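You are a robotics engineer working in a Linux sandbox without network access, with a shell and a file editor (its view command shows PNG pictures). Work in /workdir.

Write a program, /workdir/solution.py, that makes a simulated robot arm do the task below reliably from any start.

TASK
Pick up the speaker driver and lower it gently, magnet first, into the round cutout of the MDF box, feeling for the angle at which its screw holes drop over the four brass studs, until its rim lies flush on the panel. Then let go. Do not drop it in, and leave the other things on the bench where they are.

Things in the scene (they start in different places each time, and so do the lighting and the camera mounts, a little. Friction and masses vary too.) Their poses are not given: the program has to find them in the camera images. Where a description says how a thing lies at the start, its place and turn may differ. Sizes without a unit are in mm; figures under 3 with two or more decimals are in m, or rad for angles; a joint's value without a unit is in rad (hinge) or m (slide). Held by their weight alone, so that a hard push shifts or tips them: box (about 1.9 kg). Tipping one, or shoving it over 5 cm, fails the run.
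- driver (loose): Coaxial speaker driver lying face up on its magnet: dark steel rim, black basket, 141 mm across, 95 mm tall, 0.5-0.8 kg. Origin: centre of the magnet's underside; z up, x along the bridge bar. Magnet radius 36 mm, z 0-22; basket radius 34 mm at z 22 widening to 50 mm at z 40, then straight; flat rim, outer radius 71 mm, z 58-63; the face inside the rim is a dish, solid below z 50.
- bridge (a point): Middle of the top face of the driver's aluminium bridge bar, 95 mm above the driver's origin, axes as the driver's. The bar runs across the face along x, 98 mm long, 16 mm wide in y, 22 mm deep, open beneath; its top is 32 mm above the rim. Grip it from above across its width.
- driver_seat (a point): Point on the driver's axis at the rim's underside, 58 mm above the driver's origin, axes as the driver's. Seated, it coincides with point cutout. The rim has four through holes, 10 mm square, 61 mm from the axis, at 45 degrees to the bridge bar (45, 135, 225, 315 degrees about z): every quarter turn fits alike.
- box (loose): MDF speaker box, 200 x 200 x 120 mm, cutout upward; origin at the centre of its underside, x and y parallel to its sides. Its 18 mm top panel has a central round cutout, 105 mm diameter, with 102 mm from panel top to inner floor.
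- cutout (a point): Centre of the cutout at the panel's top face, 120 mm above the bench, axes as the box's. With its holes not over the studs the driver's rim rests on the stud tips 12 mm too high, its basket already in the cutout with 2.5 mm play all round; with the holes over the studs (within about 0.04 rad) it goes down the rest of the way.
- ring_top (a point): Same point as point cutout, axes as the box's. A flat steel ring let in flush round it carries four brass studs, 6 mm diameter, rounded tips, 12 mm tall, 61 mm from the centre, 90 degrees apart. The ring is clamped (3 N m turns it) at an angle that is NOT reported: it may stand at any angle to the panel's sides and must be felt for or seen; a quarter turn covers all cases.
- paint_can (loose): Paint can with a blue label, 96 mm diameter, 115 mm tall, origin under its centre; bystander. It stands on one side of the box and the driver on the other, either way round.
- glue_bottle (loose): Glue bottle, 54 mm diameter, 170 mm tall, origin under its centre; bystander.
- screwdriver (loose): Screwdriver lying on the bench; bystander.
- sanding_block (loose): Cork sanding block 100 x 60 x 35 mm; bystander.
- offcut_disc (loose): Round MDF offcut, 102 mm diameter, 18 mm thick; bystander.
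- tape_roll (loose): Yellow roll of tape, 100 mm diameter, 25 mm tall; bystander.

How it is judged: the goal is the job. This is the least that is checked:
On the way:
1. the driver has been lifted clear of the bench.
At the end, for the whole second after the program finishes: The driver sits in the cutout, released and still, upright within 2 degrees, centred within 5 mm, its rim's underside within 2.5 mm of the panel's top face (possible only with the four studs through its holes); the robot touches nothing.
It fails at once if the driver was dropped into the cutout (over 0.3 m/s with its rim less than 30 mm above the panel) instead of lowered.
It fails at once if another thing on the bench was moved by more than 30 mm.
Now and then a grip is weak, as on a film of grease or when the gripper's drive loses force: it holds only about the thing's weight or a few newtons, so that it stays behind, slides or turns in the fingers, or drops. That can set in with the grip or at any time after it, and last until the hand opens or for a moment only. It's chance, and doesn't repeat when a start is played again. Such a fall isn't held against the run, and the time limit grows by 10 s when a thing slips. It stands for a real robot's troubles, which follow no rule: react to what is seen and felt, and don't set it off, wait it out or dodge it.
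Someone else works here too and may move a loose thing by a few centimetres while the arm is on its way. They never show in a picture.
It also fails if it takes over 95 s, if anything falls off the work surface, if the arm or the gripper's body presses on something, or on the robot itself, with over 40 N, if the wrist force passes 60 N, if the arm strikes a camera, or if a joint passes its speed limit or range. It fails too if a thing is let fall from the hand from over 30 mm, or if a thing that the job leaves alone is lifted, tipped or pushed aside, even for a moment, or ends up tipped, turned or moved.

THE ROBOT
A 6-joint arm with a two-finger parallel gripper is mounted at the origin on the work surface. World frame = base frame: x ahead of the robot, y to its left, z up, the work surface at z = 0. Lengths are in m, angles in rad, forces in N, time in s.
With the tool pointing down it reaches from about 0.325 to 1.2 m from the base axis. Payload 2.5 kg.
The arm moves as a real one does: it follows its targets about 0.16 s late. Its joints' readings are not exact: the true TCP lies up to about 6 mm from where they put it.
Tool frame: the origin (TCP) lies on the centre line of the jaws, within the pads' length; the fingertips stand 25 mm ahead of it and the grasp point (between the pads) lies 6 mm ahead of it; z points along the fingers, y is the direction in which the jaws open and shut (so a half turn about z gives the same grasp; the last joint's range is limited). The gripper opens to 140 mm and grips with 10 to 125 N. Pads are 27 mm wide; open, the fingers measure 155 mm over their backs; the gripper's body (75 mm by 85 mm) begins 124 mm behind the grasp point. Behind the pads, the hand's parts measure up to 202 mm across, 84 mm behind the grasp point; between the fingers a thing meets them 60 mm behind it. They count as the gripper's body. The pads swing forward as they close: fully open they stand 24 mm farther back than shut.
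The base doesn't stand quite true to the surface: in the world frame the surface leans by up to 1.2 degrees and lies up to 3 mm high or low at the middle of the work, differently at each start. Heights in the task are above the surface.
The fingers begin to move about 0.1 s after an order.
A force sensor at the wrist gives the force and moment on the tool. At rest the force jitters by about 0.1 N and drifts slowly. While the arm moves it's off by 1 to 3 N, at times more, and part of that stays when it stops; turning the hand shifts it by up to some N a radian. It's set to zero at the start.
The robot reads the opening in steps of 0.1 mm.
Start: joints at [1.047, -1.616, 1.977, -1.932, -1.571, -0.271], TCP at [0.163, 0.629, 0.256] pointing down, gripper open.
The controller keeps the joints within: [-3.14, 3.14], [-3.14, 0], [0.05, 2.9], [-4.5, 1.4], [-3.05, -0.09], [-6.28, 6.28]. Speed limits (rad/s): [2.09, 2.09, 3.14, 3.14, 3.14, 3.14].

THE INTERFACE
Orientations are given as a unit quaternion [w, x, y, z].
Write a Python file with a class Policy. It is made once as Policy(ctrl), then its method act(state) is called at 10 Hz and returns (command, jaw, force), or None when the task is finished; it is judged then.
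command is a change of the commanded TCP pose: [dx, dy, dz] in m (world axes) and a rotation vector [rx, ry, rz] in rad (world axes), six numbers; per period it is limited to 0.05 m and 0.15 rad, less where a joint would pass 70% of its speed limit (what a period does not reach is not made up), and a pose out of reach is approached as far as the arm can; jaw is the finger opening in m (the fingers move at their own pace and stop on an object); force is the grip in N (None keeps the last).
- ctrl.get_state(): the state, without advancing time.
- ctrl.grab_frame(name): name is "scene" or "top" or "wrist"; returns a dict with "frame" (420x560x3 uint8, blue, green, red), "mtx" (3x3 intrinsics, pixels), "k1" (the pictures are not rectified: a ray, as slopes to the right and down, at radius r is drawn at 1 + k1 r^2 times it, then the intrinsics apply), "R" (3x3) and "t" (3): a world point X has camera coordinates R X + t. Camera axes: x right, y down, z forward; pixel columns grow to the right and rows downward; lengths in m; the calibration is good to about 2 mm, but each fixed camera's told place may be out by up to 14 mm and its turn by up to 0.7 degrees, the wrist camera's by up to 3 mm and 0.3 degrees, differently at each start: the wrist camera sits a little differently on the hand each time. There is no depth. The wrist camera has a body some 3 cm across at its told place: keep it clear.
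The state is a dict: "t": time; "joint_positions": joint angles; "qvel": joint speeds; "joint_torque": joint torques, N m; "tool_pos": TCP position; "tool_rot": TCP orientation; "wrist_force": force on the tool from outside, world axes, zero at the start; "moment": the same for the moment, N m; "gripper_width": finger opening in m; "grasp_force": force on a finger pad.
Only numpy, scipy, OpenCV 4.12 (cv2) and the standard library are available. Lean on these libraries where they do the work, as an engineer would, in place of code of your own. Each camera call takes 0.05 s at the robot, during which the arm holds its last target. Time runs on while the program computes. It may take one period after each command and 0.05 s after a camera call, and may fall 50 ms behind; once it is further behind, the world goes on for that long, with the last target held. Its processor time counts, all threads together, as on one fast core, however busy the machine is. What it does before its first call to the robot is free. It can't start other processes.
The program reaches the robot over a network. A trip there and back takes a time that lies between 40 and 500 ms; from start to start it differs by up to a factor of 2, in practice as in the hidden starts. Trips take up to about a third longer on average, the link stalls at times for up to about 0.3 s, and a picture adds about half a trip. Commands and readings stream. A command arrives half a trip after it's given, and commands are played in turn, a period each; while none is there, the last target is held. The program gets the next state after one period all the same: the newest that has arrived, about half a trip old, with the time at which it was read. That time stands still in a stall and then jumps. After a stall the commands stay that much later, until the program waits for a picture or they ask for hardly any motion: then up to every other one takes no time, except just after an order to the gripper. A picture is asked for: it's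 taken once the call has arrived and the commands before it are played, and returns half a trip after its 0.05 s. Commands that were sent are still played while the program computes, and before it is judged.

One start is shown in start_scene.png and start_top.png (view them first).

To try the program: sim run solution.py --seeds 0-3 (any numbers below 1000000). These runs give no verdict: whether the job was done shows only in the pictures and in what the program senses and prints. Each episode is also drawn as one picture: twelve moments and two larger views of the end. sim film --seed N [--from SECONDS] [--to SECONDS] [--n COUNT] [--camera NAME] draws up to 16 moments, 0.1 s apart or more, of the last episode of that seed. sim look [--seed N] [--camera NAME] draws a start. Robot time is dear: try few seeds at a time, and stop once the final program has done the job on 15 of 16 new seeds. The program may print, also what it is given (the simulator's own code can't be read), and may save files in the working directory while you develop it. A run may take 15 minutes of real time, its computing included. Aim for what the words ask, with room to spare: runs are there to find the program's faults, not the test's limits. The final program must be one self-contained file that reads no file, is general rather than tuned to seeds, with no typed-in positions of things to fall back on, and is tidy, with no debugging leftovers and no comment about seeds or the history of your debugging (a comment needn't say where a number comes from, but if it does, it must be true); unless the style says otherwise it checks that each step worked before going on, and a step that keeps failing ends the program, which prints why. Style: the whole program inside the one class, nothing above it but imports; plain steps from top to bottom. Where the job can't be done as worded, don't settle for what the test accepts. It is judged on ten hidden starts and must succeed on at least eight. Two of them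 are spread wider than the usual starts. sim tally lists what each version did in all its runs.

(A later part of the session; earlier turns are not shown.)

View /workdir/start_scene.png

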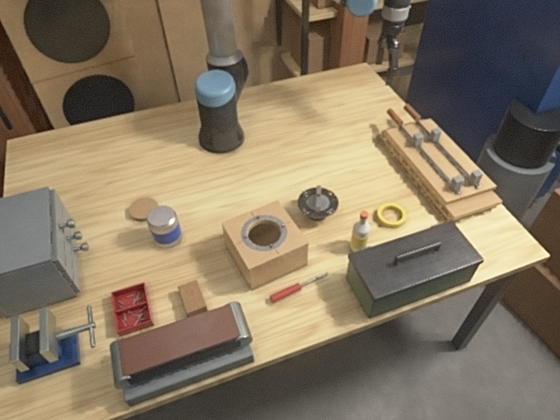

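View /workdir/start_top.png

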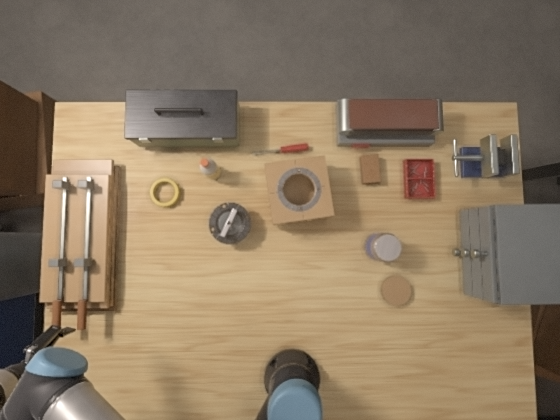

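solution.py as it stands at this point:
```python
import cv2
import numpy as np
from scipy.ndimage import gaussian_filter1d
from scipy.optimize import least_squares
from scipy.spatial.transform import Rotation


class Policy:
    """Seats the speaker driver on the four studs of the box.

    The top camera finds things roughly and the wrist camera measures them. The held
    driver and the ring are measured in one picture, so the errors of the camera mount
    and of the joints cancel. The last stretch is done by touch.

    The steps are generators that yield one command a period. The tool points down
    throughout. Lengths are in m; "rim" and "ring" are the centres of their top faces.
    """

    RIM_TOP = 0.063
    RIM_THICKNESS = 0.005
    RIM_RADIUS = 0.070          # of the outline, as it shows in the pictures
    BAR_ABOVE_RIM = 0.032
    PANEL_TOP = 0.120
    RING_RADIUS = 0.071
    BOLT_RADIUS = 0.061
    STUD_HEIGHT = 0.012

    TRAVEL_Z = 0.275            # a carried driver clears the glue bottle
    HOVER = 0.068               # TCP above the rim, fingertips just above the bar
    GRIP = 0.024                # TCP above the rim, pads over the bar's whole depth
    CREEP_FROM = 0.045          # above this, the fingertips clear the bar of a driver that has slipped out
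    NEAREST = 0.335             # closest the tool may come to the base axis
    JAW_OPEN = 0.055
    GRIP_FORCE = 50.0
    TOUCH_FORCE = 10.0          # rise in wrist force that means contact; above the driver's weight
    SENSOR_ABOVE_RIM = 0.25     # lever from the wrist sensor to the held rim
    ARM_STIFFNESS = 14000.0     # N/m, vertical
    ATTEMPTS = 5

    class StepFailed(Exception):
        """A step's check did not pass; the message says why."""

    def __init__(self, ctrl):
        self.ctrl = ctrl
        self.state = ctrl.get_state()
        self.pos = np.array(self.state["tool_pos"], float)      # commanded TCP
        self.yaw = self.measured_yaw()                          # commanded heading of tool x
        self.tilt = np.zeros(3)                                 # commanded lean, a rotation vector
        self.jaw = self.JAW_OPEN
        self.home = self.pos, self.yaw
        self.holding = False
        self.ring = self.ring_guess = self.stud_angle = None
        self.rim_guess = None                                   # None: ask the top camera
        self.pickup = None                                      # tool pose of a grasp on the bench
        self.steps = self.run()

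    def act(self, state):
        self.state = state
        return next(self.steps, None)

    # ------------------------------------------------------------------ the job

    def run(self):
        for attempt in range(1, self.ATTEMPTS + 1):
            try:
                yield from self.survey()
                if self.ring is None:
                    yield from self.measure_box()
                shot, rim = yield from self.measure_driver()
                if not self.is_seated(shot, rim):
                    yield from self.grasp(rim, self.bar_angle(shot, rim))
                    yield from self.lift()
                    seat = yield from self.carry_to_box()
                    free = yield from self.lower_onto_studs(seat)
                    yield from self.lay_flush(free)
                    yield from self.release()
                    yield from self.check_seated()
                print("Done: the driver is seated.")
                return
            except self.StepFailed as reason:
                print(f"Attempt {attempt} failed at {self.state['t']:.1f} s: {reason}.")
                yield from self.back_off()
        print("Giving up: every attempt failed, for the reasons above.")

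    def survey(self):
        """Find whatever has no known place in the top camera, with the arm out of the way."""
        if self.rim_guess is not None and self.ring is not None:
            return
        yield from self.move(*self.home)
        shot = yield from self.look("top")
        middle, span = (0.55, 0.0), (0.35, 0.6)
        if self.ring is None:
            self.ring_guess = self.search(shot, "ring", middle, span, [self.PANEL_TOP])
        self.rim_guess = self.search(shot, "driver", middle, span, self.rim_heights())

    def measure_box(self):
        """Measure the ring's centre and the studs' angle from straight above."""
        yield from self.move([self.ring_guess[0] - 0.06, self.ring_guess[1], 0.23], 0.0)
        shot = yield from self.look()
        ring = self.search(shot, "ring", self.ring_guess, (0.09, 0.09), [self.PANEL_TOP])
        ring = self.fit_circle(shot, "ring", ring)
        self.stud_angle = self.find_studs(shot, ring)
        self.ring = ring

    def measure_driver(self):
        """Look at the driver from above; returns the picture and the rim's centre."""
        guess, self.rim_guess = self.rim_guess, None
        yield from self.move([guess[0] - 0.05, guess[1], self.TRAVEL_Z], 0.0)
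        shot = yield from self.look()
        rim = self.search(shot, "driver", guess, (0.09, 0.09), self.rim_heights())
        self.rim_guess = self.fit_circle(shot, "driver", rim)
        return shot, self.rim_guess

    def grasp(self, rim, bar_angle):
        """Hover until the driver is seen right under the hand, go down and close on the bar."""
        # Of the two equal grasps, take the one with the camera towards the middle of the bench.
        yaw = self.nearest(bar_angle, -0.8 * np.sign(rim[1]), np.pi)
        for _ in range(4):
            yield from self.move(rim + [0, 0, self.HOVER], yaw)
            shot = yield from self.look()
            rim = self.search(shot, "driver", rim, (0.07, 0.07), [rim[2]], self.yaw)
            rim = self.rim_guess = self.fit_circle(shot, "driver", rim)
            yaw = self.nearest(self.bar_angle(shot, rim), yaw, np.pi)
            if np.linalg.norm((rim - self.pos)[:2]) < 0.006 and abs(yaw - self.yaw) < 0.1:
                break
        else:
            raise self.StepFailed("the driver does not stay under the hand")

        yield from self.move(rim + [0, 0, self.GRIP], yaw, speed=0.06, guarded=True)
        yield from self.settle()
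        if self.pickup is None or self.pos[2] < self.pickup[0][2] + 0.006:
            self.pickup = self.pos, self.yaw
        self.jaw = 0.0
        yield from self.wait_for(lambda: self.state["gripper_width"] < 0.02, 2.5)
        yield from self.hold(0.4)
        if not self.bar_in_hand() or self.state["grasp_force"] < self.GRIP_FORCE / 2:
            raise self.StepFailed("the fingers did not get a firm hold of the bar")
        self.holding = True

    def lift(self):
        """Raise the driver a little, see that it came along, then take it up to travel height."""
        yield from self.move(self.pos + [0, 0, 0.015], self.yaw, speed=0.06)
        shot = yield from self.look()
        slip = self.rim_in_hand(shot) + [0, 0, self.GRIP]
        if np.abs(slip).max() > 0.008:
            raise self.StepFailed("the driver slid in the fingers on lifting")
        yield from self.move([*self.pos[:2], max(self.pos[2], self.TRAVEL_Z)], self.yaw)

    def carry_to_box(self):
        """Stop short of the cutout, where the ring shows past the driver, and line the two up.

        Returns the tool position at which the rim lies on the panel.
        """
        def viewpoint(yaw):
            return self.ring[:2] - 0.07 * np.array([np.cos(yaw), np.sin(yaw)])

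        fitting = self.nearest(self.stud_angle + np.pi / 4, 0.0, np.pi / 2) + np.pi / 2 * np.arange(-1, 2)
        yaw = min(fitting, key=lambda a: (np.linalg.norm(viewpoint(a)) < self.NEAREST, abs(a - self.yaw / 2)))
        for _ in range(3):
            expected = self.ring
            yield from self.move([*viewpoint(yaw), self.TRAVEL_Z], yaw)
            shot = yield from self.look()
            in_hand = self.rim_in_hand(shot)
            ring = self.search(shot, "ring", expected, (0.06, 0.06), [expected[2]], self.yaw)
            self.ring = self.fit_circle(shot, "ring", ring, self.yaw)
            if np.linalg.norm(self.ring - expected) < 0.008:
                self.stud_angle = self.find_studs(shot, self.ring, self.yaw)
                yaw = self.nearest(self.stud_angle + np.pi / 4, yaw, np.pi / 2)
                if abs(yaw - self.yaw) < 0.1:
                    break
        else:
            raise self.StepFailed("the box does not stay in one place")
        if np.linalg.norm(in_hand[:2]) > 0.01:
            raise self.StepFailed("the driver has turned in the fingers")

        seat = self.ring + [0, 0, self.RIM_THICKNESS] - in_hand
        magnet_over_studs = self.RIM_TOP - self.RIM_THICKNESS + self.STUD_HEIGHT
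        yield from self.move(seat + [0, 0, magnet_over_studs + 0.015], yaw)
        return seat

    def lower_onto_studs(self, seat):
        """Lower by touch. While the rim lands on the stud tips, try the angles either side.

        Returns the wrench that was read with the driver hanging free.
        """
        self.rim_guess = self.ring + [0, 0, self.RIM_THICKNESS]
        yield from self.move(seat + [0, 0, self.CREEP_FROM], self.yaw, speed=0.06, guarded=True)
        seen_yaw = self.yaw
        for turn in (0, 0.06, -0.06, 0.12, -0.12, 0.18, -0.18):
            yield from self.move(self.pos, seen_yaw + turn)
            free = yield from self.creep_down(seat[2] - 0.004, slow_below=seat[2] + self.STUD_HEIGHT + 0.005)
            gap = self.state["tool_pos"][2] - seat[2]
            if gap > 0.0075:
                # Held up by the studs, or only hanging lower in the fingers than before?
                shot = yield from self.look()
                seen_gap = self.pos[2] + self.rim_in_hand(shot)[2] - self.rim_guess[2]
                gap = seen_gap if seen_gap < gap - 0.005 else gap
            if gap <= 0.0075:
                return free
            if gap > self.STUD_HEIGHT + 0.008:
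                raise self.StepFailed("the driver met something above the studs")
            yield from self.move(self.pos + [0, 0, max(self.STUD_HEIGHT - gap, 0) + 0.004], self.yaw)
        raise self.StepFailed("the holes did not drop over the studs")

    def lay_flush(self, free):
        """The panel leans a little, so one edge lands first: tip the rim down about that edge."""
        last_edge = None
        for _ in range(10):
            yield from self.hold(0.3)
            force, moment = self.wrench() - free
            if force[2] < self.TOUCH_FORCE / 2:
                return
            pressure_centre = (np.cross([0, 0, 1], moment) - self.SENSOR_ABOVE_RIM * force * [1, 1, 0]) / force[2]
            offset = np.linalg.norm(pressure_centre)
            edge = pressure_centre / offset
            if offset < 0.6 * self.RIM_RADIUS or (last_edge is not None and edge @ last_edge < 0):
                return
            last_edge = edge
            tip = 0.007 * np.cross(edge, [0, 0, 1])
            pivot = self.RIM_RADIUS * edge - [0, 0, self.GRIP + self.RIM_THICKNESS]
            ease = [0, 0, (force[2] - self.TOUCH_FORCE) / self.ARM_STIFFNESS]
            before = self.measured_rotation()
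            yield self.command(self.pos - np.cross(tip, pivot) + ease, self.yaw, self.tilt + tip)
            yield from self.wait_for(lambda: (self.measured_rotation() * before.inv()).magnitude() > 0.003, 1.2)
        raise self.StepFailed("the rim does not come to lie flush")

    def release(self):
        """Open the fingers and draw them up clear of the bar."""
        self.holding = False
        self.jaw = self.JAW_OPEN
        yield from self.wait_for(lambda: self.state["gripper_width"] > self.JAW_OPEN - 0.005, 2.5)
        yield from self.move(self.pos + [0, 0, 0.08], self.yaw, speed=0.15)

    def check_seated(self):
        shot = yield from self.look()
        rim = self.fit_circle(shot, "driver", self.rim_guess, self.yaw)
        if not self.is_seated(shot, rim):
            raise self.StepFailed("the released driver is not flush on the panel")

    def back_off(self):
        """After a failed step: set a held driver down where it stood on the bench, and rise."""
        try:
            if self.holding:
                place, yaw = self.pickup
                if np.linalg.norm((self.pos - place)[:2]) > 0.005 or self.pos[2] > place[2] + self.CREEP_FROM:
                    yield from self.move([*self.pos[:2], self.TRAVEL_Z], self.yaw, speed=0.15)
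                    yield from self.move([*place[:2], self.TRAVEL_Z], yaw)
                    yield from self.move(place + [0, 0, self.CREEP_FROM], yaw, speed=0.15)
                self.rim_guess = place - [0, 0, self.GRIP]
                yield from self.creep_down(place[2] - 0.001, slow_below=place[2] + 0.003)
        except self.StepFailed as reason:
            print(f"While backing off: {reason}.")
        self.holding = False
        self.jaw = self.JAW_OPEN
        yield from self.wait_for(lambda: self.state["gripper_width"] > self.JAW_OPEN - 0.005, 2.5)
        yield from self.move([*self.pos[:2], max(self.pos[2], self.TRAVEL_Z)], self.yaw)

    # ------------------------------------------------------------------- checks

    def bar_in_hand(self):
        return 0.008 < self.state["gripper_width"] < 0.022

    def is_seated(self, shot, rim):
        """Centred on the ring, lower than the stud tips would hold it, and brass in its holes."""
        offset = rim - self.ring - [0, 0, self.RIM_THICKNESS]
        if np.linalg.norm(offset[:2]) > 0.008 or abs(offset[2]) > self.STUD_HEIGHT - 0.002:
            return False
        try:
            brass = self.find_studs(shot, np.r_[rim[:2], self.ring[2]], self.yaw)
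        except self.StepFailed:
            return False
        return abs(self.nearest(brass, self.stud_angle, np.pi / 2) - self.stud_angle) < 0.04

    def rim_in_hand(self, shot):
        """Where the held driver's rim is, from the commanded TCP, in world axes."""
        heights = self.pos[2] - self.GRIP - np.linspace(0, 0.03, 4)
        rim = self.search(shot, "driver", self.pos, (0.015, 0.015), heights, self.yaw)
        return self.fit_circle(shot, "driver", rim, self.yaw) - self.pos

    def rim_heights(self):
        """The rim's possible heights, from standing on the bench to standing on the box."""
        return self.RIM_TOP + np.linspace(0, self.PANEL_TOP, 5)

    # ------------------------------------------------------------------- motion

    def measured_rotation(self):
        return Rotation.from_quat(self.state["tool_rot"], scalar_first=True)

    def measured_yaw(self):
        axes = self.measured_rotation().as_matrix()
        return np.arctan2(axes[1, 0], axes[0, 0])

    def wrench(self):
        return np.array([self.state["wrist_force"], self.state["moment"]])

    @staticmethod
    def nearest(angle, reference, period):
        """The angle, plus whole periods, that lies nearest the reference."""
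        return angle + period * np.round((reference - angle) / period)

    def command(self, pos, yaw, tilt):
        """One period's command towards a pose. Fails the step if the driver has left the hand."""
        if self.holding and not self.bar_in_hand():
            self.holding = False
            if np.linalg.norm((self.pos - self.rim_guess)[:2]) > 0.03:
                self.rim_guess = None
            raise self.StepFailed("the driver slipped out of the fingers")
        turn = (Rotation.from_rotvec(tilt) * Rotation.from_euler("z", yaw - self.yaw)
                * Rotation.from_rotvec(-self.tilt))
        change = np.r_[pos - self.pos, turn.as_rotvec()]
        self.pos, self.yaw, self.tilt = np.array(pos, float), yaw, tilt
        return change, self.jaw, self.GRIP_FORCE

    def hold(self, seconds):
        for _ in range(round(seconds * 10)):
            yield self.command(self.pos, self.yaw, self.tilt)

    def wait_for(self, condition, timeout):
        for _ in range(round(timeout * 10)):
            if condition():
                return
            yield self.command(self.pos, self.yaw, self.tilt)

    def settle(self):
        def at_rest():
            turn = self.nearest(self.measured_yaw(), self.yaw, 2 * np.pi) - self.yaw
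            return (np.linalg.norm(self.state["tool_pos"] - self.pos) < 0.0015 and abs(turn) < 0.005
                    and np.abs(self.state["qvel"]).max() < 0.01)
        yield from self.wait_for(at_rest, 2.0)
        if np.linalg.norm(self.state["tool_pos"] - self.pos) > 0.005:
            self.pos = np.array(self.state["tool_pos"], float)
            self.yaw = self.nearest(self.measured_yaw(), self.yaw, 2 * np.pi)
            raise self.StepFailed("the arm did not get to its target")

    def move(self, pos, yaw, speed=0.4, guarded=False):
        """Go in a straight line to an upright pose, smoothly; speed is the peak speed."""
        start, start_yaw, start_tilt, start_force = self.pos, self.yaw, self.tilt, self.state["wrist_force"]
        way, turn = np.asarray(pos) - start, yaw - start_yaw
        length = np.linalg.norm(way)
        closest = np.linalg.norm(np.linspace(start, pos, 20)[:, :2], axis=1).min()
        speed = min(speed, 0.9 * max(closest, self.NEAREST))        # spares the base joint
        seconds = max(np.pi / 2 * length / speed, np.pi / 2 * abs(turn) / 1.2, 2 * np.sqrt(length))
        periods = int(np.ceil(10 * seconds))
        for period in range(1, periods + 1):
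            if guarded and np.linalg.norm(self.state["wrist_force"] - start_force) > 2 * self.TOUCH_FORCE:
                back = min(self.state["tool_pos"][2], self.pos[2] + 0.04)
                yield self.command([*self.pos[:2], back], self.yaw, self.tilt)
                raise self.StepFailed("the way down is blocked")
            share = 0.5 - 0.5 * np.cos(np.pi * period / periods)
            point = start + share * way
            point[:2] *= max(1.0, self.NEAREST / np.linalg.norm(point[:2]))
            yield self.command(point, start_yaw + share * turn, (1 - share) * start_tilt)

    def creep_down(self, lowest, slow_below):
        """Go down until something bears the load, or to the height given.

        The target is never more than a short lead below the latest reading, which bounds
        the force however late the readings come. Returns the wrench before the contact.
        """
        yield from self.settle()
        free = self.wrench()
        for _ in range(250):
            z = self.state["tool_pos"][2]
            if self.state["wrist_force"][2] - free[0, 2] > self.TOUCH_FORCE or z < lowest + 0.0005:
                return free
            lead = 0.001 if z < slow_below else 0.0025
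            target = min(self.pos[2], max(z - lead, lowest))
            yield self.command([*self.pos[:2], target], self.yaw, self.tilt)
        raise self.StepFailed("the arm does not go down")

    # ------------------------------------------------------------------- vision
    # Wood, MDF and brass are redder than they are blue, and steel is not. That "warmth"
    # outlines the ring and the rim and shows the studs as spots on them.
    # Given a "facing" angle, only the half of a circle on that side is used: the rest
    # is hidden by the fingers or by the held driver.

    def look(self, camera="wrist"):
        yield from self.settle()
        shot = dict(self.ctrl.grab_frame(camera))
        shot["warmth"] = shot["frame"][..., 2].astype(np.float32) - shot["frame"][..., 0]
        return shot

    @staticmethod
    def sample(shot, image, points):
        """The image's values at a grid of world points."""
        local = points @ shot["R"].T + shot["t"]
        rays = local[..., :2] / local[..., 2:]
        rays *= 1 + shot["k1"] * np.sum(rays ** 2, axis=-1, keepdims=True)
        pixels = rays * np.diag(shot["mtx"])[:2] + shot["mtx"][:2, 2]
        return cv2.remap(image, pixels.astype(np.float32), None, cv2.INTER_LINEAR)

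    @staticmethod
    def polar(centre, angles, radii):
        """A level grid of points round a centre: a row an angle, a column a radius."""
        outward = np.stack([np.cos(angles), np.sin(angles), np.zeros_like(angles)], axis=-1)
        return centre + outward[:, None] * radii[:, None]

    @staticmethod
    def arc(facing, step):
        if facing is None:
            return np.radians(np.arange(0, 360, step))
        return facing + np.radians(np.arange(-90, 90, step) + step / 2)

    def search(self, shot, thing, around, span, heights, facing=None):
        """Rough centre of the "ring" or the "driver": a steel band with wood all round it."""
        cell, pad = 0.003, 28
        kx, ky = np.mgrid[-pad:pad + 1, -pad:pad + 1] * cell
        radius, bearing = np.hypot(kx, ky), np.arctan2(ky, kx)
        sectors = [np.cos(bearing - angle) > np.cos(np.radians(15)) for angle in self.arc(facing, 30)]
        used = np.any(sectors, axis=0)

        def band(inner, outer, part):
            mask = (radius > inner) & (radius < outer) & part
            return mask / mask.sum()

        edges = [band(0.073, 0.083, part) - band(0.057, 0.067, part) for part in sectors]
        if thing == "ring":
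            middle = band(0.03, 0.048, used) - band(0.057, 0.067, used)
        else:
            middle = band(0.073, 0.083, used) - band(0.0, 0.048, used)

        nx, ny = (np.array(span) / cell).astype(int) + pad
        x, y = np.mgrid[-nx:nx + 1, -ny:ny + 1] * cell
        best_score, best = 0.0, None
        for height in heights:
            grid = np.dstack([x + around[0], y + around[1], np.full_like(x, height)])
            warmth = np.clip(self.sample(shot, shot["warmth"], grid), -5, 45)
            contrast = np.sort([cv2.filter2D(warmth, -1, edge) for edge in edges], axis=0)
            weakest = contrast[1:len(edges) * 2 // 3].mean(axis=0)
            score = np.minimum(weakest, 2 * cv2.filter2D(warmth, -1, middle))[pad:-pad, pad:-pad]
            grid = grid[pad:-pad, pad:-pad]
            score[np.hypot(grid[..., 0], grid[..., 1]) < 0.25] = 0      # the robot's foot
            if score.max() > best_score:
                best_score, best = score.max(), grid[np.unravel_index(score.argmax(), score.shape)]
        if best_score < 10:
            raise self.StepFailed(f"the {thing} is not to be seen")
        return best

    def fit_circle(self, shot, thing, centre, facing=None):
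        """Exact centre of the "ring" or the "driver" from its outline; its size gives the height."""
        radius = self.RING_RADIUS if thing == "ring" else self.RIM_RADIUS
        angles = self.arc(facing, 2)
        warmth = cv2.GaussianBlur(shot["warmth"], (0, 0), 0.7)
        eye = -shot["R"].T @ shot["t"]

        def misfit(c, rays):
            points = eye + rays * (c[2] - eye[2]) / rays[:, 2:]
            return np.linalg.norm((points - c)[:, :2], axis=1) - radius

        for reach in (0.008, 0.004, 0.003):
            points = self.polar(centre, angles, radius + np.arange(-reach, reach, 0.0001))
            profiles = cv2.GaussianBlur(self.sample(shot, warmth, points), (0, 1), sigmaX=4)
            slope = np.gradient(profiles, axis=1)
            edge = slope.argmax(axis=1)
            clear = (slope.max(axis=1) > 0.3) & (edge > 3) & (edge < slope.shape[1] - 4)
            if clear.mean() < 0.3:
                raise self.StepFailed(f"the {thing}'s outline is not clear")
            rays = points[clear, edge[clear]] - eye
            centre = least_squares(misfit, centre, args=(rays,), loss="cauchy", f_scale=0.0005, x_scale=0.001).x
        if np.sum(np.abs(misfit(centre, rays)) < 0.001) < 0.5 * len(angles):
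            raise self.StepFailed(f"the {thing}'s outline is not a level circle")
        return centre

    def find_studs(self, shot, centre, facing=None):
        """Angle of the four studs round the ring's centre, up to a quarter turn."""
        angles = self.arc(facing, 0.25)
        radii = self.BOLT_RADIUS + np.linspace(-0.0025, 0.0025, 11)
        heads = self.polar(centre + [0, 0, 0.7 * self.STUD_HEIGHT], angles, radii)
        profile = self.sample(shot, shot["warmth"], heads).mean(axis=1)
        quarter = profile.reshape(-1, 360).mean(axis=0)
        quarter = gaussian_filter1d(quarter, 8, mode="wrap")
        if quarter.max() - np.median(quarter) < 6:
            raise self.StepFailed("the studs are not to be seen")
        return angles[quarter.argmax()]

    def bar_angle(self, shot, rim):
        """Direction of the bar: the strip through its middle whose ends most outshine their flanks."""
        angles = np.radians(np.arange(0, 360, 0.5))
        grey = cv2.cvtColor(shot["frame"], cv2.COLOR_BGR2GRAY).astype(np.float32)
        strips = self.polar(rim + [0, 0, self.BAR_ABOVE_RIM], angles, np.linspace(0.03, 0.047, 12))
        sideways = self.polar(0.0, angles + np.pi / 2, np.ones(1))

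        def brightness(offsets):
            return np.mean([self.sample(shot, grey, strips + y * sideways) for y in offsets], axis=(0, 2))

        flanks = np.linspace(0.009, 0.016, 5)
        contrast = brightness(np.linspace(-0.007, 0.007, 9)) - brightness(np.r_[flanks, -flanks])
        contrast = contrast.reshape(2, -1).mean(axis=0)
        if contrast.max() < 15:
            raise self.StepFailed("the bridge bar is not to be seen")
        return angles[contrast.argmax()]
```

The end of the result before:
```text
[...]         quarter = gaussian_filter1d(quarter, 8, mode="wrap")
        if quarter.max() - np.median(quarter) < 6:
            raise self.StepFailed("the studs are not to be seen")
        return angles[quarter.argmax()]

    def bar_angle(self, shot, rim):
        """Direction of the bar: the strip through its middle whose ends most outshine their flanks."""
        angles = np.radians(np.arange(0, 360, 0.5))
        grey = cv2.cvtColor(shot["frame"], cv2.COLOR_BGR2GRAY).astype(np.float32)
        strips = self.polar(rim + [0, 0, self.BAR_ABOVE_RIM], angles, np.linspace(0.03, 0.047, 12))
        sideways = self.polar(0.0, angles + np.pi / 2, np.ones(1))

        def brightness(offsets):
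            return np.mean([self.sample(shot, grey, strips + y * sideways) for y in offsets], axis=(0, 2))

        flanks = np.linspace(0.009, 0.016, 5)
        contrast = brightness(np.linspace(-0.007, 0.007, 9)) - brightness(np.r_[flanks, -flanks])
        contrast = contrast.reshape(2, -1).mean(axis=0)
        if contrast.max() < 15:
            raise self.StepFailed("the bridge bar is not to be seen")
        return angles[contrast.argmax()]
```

```bash
cd /workdir; sed -i "s/if a\[0\] in('search','bar') and not(a\[0\]=='search' and a\[-1\]<20): return/if a[0]=='search' and a[-1]>20: return/" wrap.txt; cat dbg_solution.py wrap.txt > dev.py; sim run dev.py --seeds 32-33; sim run dev.py --seeds 40
```

```text
seed 32: ran (27.63 s, 0.68 s of it while the program computed)
  peaks (forces smoothed over 0.04 s; joint_speed as a share of its limit): {'wrist_N': 14.62, 'joint_speed': 0.44}
  printed:
    /workdir/d/r_190067645.pkl
      3.6 fit ring [0.4239 0.1037 0.1236] 1.0
      3.6 spots 0.96 37.628
      5.3 fit driver [0.4972 0.3013 0.0683] 0.933
      5.3 bar 2.618 118.233
      7.0 fit driver [0.4981 0.3011 0.0674] 0.8
      7.0 bar 2.618 108.475
      10.6 fit driver [0.4974 0.301  0.0814] 0.956
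      10.6 inhand [ -0.7212  -0.1631 -24.9837]
      13.7 fit driver [0.3544 0.0916 0.2496] 0.867
      13.7 inhand [ -0.5038   0.0888 -25.3552]
      13.7 fit ring [0.4239 0.1036 0.1237] 1.0
      13.7 spots 0.962 36.84
      23.8 creep end above lowest 3.671 [-2.3153  0.1556  4.018 ]
      24.1 level [-4.1419  0.1614 20.9245] [-0.0205 -0.0004  0.    ] [0. 0. 0.]
      26.0 fit driver [0.4253 0.1041 0.134 ] 1.0
      26.0 spots 0.969 34.145
    Done: the driver is seated.
seed 33: ran (30.69 s, 0.72 s of it while the program computed)
  peaks (forces smoothed over 0.04 s; joint_speed as a share of its limit): {'wrist_N': 12.64, 'joint_speed': 0.41}; upsets: ['driver was moved 18 mm at 8.0 s']
  printed:
    /workdir/d/r_190068866.pkl
      4.4 fit ring [ 0.6338 -0.0561  0.1202] 1.0
      4.4 spots 0.764 37.28
      7.1 fit driver [0.4098 0.3923 0.0661] 0.917
      7.1 bar 0.349 117.934
      8.8 fit driver [0.4282 0.3965 0.0654] 0.806
      8.8 bar 0.358 87.933
      9.7 fit driver [0.4284 0.3967 0.0655] 0.756
      9.7 bar 0.349 98.179
      13.3 fit driver [0.4282 0.3962 0.0793] 0.944
      13.3 inhand [ -0.1943  -0.5386 -25.2503]
      16.8 fit driver [ 0.5636 -0.0547  0.2491] 0.867
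      16.8 inhand [ -0.1857  -0.1048 -25.883 ]
      16.8 fit ring [ 0.6338 -0.0563  0.1201] 1.0
      16.8 spots 0.77 37.841
      27.1 creep end above lowest 3.556 [-1.992   0.782   5.6515]
      27.4 level [-3.2368  1.0804 16.8495] [-0.0204 -0.0133  0.    ] [0. 0. 0.]
      29.1 fit driver [ 0.6356 -0.056   0.1296] 1.0
      29.1 spots 0.772 35.801
    Done: the driver is seated.
seed 32 drawn, picture: /workdir/pics/film_24_32.png
seed 33 drawn, picture: /workdir/pics/film_24_33.png
2 run
seed 40: ran (31.28 s, 0.7 s of it while the program computed)
  peaks (forces smoothed over 0.04 s; joint_speed as a share of its limit): {'wrist_N': 13.44, 'joint_speed': 0.44}
  printed:
    /workdir/d/r_190422246.pkl
      4.8 fit ring [ 0.5368 -0.0992  0.1228] 1.0
      4.8 spots 0.34 35.901
      7.1 fit driver [ 0.3716 -0.4244  0.0727] 0.922
      7.1 bar 2.845 118.387
      8.9 fit driver [ 0.3736 -0.4248  0.0729] 0.794
      8.9 bar 2.854 96.553
      12.6 fit driver [ 0.3741 -0.4233  0.086 ] 0.933
      12.6 inhand [  0.419    1.5011 -25.8986]
      15.8 fit driver [ 0.4741 -0.0681  0.2486] 0.889
      15.8 inhand [  0.4967   1.0249 -26.4491]
      15.8 fit ring [ 0.5376 -0.0989  0.1232] 1.0
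      15.8 spots 0.347 34.139
      27.4 creep end above lowest 3.096 [-2.0197  0.772   6.5551]
      27.7 level [-2.5879  1.7955 18.0689] [-0.0185 -0.0166  0.    ] [0. 0. 0.]
      29.6 fit driver [ 0.5392 -0.0995  0.1295] 1.0
      29.6 spots 0.345 32.79
    Done: the driver is seated.
seed 40 drawn, picture: /workdir/pics/film_25_40.png
1 run
```

```bash
cd /workdir; sed -i 's/and of the joints cancel\./and of the joints mostly cancel./' solution.py; sim run solution.py --seeds 100-103; sim run solution.py --seeds 104-107
```

```text
seed 100: ran (28.24 s, 0.67 s of it while the program computed)
  peaks (forces smoothed over 0.04 s; joint_speed as a share of its limit): {'wrist_N': 13.17, 'joint_speed': 0.45}
  printed:
    Done: the driver is seated.
seed 101: ran (29.22 s, 0.63 s of it while the program computed)
  peaks (forces smoothed over 0.04 s; joint_speed as a share of its limit): {'wrist_N': 9.89, 'joint_speed': 0.45}
  printed:
    Done: the driver is seated.
seed 102: ran (31.43 s, 0.64 s of it while the program computed)
  peaks (forces smoothed over 0.04 s; joint_speed as a share of its limit): {'wrist_N': 11.34, 'joint_speed': 0.4}; upsets: ['driver was moved 26 mm at 7.0 s']
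  printed:
    Done: the driver is seated.
seed 103: ran (33.91 s, 0.68 s of it while the program computed)
  peaks (forces smoothed over 0.04 s; joint_speed as a share of its limit): {'wrist_N': 14.91, 'joint_speed': 0.41}; upsets: ['driver was moved 18 mm at 8.3 s']
  printed:
    Done: the driver is seated.
seed 100 drawn, picture: /workdir/pics/film_29_100.png
seed 101 drawn, picture: /workdir/pics/film_29_101.png
seed 102 drawn, picture: /workdir/pics/film_29_102.png
seed 103 drawn, picture: /workdir/pics/film_29_103.png
4 run
seed 104: ran (29.12 s, 0.66 s of it while the program computed)
  peaks (forces smoothed over 0.04 s; joint_speed as a share of its limit): {'wrist_N': 15.09, 'joint_speed': 0.42}
  printed:
    Done: the driver is seated.
seed 105: ran (34.64 s, 0.68 s of it while the program computed)
  peaks (forces smoothed over 0.04 s; joint_speed as a share of its limit): {'wrist_N': 10.77, 'joint_speed': 0.44}; upsets: ['driver was moved 29 mm at 7.6 s']
  printed:
    Done: the driver is seated.
seed 106: ran (31.29 s, 0.6 s of it while the program computed)
  peaks (forces smoothed over 0.04 s; joint_speed as a share of its limit): {'wrist_N': 13.98, 'joint_speed': 0.44}
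  printed:
    Done: the driver is seated.
seed 107: ran (30.53 s, 0.62 s of it while the program computed)
  peaks (forces smoothed over 0.04 s; joint_speed as a share of its limit): {'wrist_N': 14.17, 'joint_speed': 0.44}
  printed:
    Done: the driver is seated.
seed 104 drawn, picture: /workdir/pics/film_33_104.png
seed 105 drawn, picture: /workdir/pics/film_33_105.png
seed 106 drawn, picture: /workdir/pics/film_33_106.png
seed 107 drawn, picture: /workdir/pics/film_33_107.png
4 run
```

```bash
cd /workdir; sim run solution.py --seeds 108-111; sim run solution.py --seeds 112-115
```

```text
seed 108: ran (31.12 s, 0.69 s of it while the program computed)
  peaks (forces smoothed over 0.04 s; joint_speed as a share of its limit): {'wrist_N': 14.1, 'joint_speed': 0.43}; upsets: ['driver was moved 27 mm at 7.5 s']
  printed:
    Done: the driver is seated.
seed 109: ran (47.9 s, 0.6 s of it while the program computed)
  peaks (forces smoothed over 0.04 s; joint_speed as a share of its limit): {'wrist_N': 12.84, 'joint_speed': 0.51}
  printed:
    Attempt 1 failed at 12.9 s: the fingers did not get a firm hold of the bar.
    Done: the driver is seated.
seed 110: ran (32.02 s, 0.59 s of it while the program computed)
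  peaks (forces smoothed over 0.04 s; joint_speed as a share of its limit): {'wrist_N': 14.89, 'joint_speed': 0.42}
  printed:
    Done: the driver is seated.
seed 111: ran (30.22 s, 0.67 s of it while the program computed)
  peaks (forces smoothed over 0.04 s; joint_speed as a share of its limit): {'wrist_N': 12.65, 'joint_speed': 0.42}
  printed:
    Done: the driver is seated.
seed 108 drawn, picture: /workdir/pics/film_37_108.png
seed 109 drawn, picture: /workdir/pics/film_37_109.png
seed 110 drawn, picture: /workdir/pics/film_37_110.png
seed 111 drawn, picture: /workdir/pics/film_37_111.png
4 run
seed 112: ran (28.94 s, 0.57 s of it while the program computed)
  peaks (forces smoothed over 0.04 s; joint_speed as a share of its limit): {'wrist_N': 13.18, 'joint_speed': 0.41}
  printed:
    Done: the driver is seated.
seed 113: ran (32.52 s, 0.6 s of it while the program computed)
  peaks (forces smoothed over 0.04 s; joint_speed as a share of its limit): {'wrist_N': 13.27, 'joint_speed': 0.42}
  printed:
    Done: the driver is seated.
seed 114: ran (31.63 s, 0.69 s of it while the program computed)
  peaks (forces smoothed over 0.04 s; joint_speed as a share of its limit): {'wrist_N': 9.48, 'joint_speed': 0.37}
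  printed:
    Done: the driver is seated.
seed 115: ran (30.42 s, 0.59 s of it while the program computed)
  peaks (forces smoothed over 0.04 s; joint_speed as a share of its limit): {'wrist_N': 13.61, 'joint_speed': 0.46}
  printed:
    Done: the driver is seated.
seed 112 drawn, picture: /workdir/pics/film_41_112.png
seed 113 drawn, picture: /workdir/pics/film_41_113.png
seed 114 drawn, picture: /workdir/pics/film_41_114.png
seed 115 drawn, picture: /workdir/pics/film_41_115.png
4 run
```

```bash
cd /workdir; python3 - <<'E'
import cv2,glob,numpy as np
ims=[];tops=[]
for s in range(100,116):
    im=cv2.imread(glob.glob(f'pics/film_*_{s}.png')[0])
    ims.append(cv2.putText(cv2.resize(im[790:1010,210:430],None,fx=2,fy=2,interpolation=cv2.INTER_CUBIC),str(s),(5,25),0,.9,(0,0,255),2))
g=lambda a:np.vstack([np.hstack(a[i:i+4]) for i in range(0,16,4)])
cv2.imwrite('m.png',g(ims))
E
sim tally | tail -40
```

View /workdir/m.png

View /workdir/pics/film_37_109.png

```text
version 1, probe0.py: 2 runs, on seeds 1-2; peak wrist force 0 N, highest fall 0 mm, largest shift of a thing to be left alone 0 mm
version 2, probe1.py: 3 runs, on seeds 1-3; peak wrist force 2 N, highest fall 0 mm, largest shift of a thing to be left alone 0 mm
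version 3, dev.py: 3 runs, on seeds 1-3; peak wrist force 64 N, highest fall 0 mm, largest shift of a thing to be left alone 0 mm
version 4, dev.py: 4 runs, on seeds 3-6; peak wrist force 18 N, highest fall 0 mm, largest shift of a thing to be left alone 0 mm
version 5, dev.py: 5 runs, on seeds 6-10; peak wrist force 26 N, highest fall 0 mm, largest shift of a thing to be left alone 0 mm
version 6, dev_yaw.py: 1 runs, on seeds 11; peak wrist force 17 N, highest fall 0 mm, largest shift of a thing to be left alone 0 mm
version 7, dev_onbox.py: 1 runs, on seeds 12; peak wrist force 13 N, highest fall 8 mm, largest shift of a thing to be left alone 0 mm
version 8, dev_studs.py: 1 runs, on seeds 13; peak wrist force 10 N, highest fall 0 mm, largest shift of a thing to be left alone 0 mm
version 9, dev_studs.py: 1 runs, on seeds 13; peak wrist force 14 N, highest fall 0 mm, largest shift of a thing to be left alone 0 mm
version 10, dev_edge.py: 1 runs, on seeds 14; peak wrist force 14 N, highest fall 17 mm, largest shift of a thing to be left alone 0 mm
version 11, dev.py: 3 runs, on seeds 32-33,40; peak wrist force 15 N, highest fall 0 mm, largest shift of a thing to be left alone 0 mm
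version 12, solution.py as it stands: 16 runs, on seeds 100-115; peak wrist force 15 N, highest fall 0 mm, largest shift of a thing to be left alone 0 mm
```

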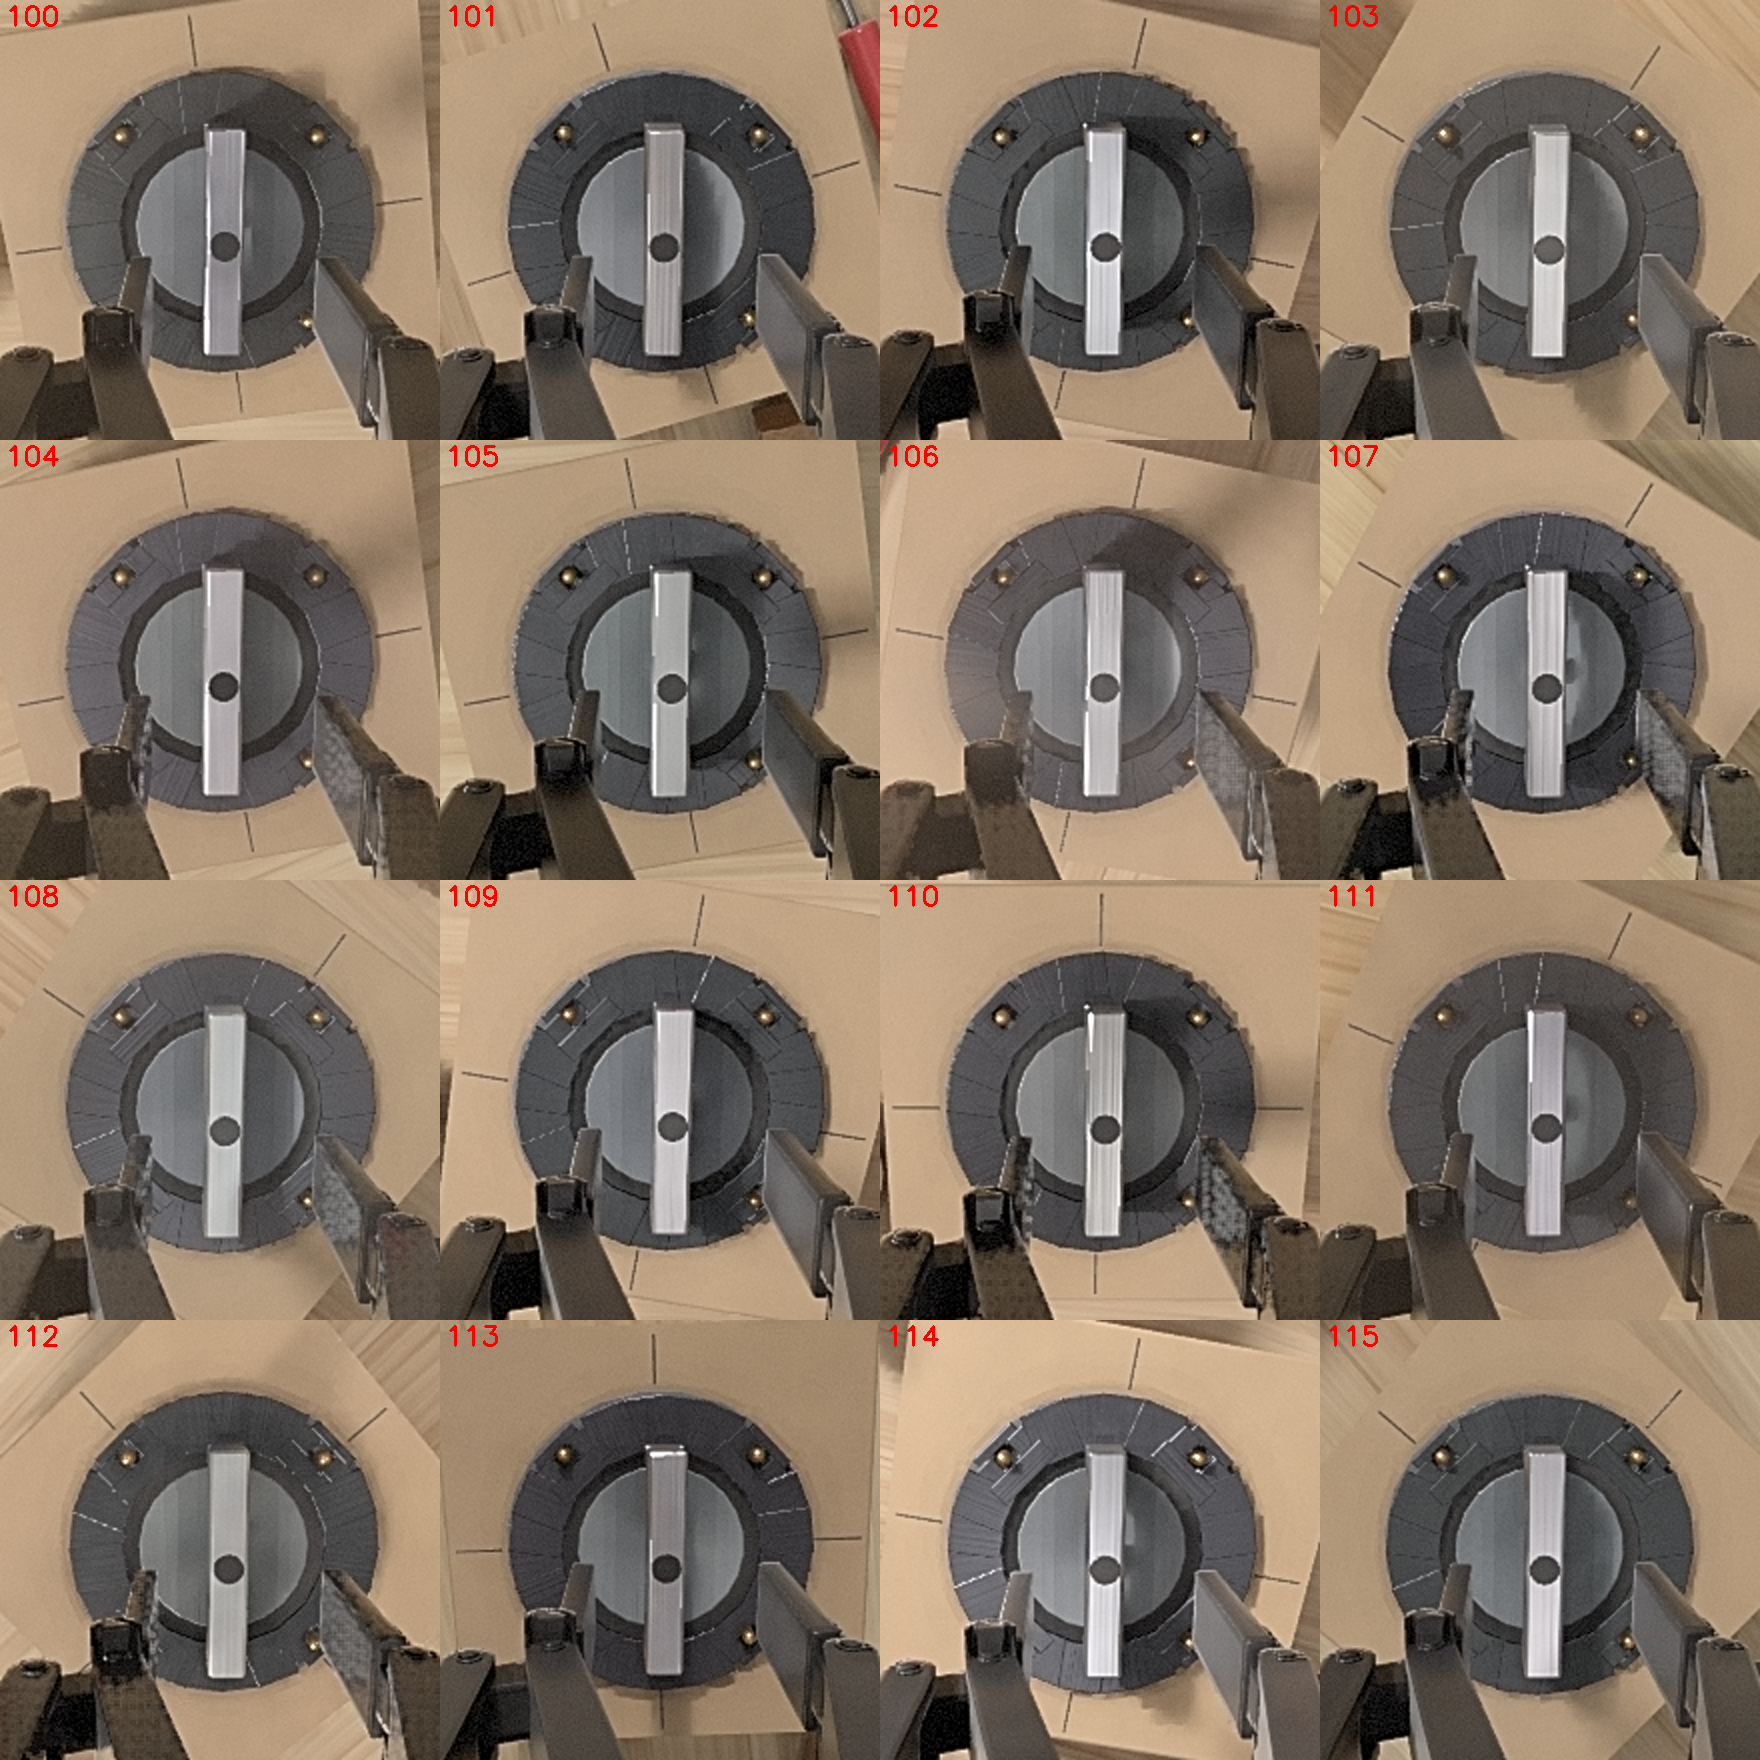

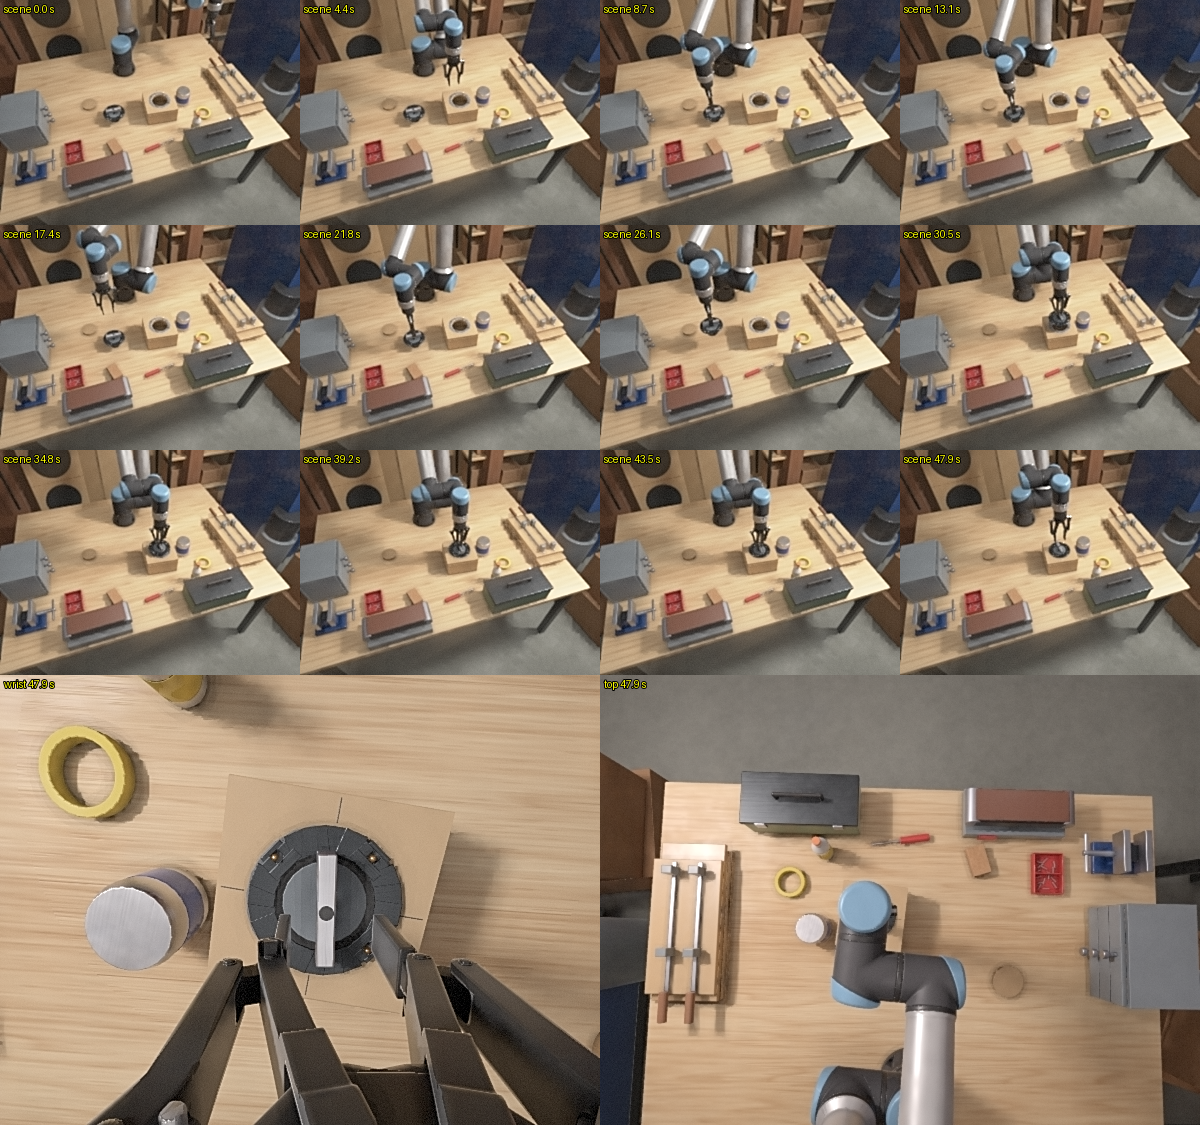

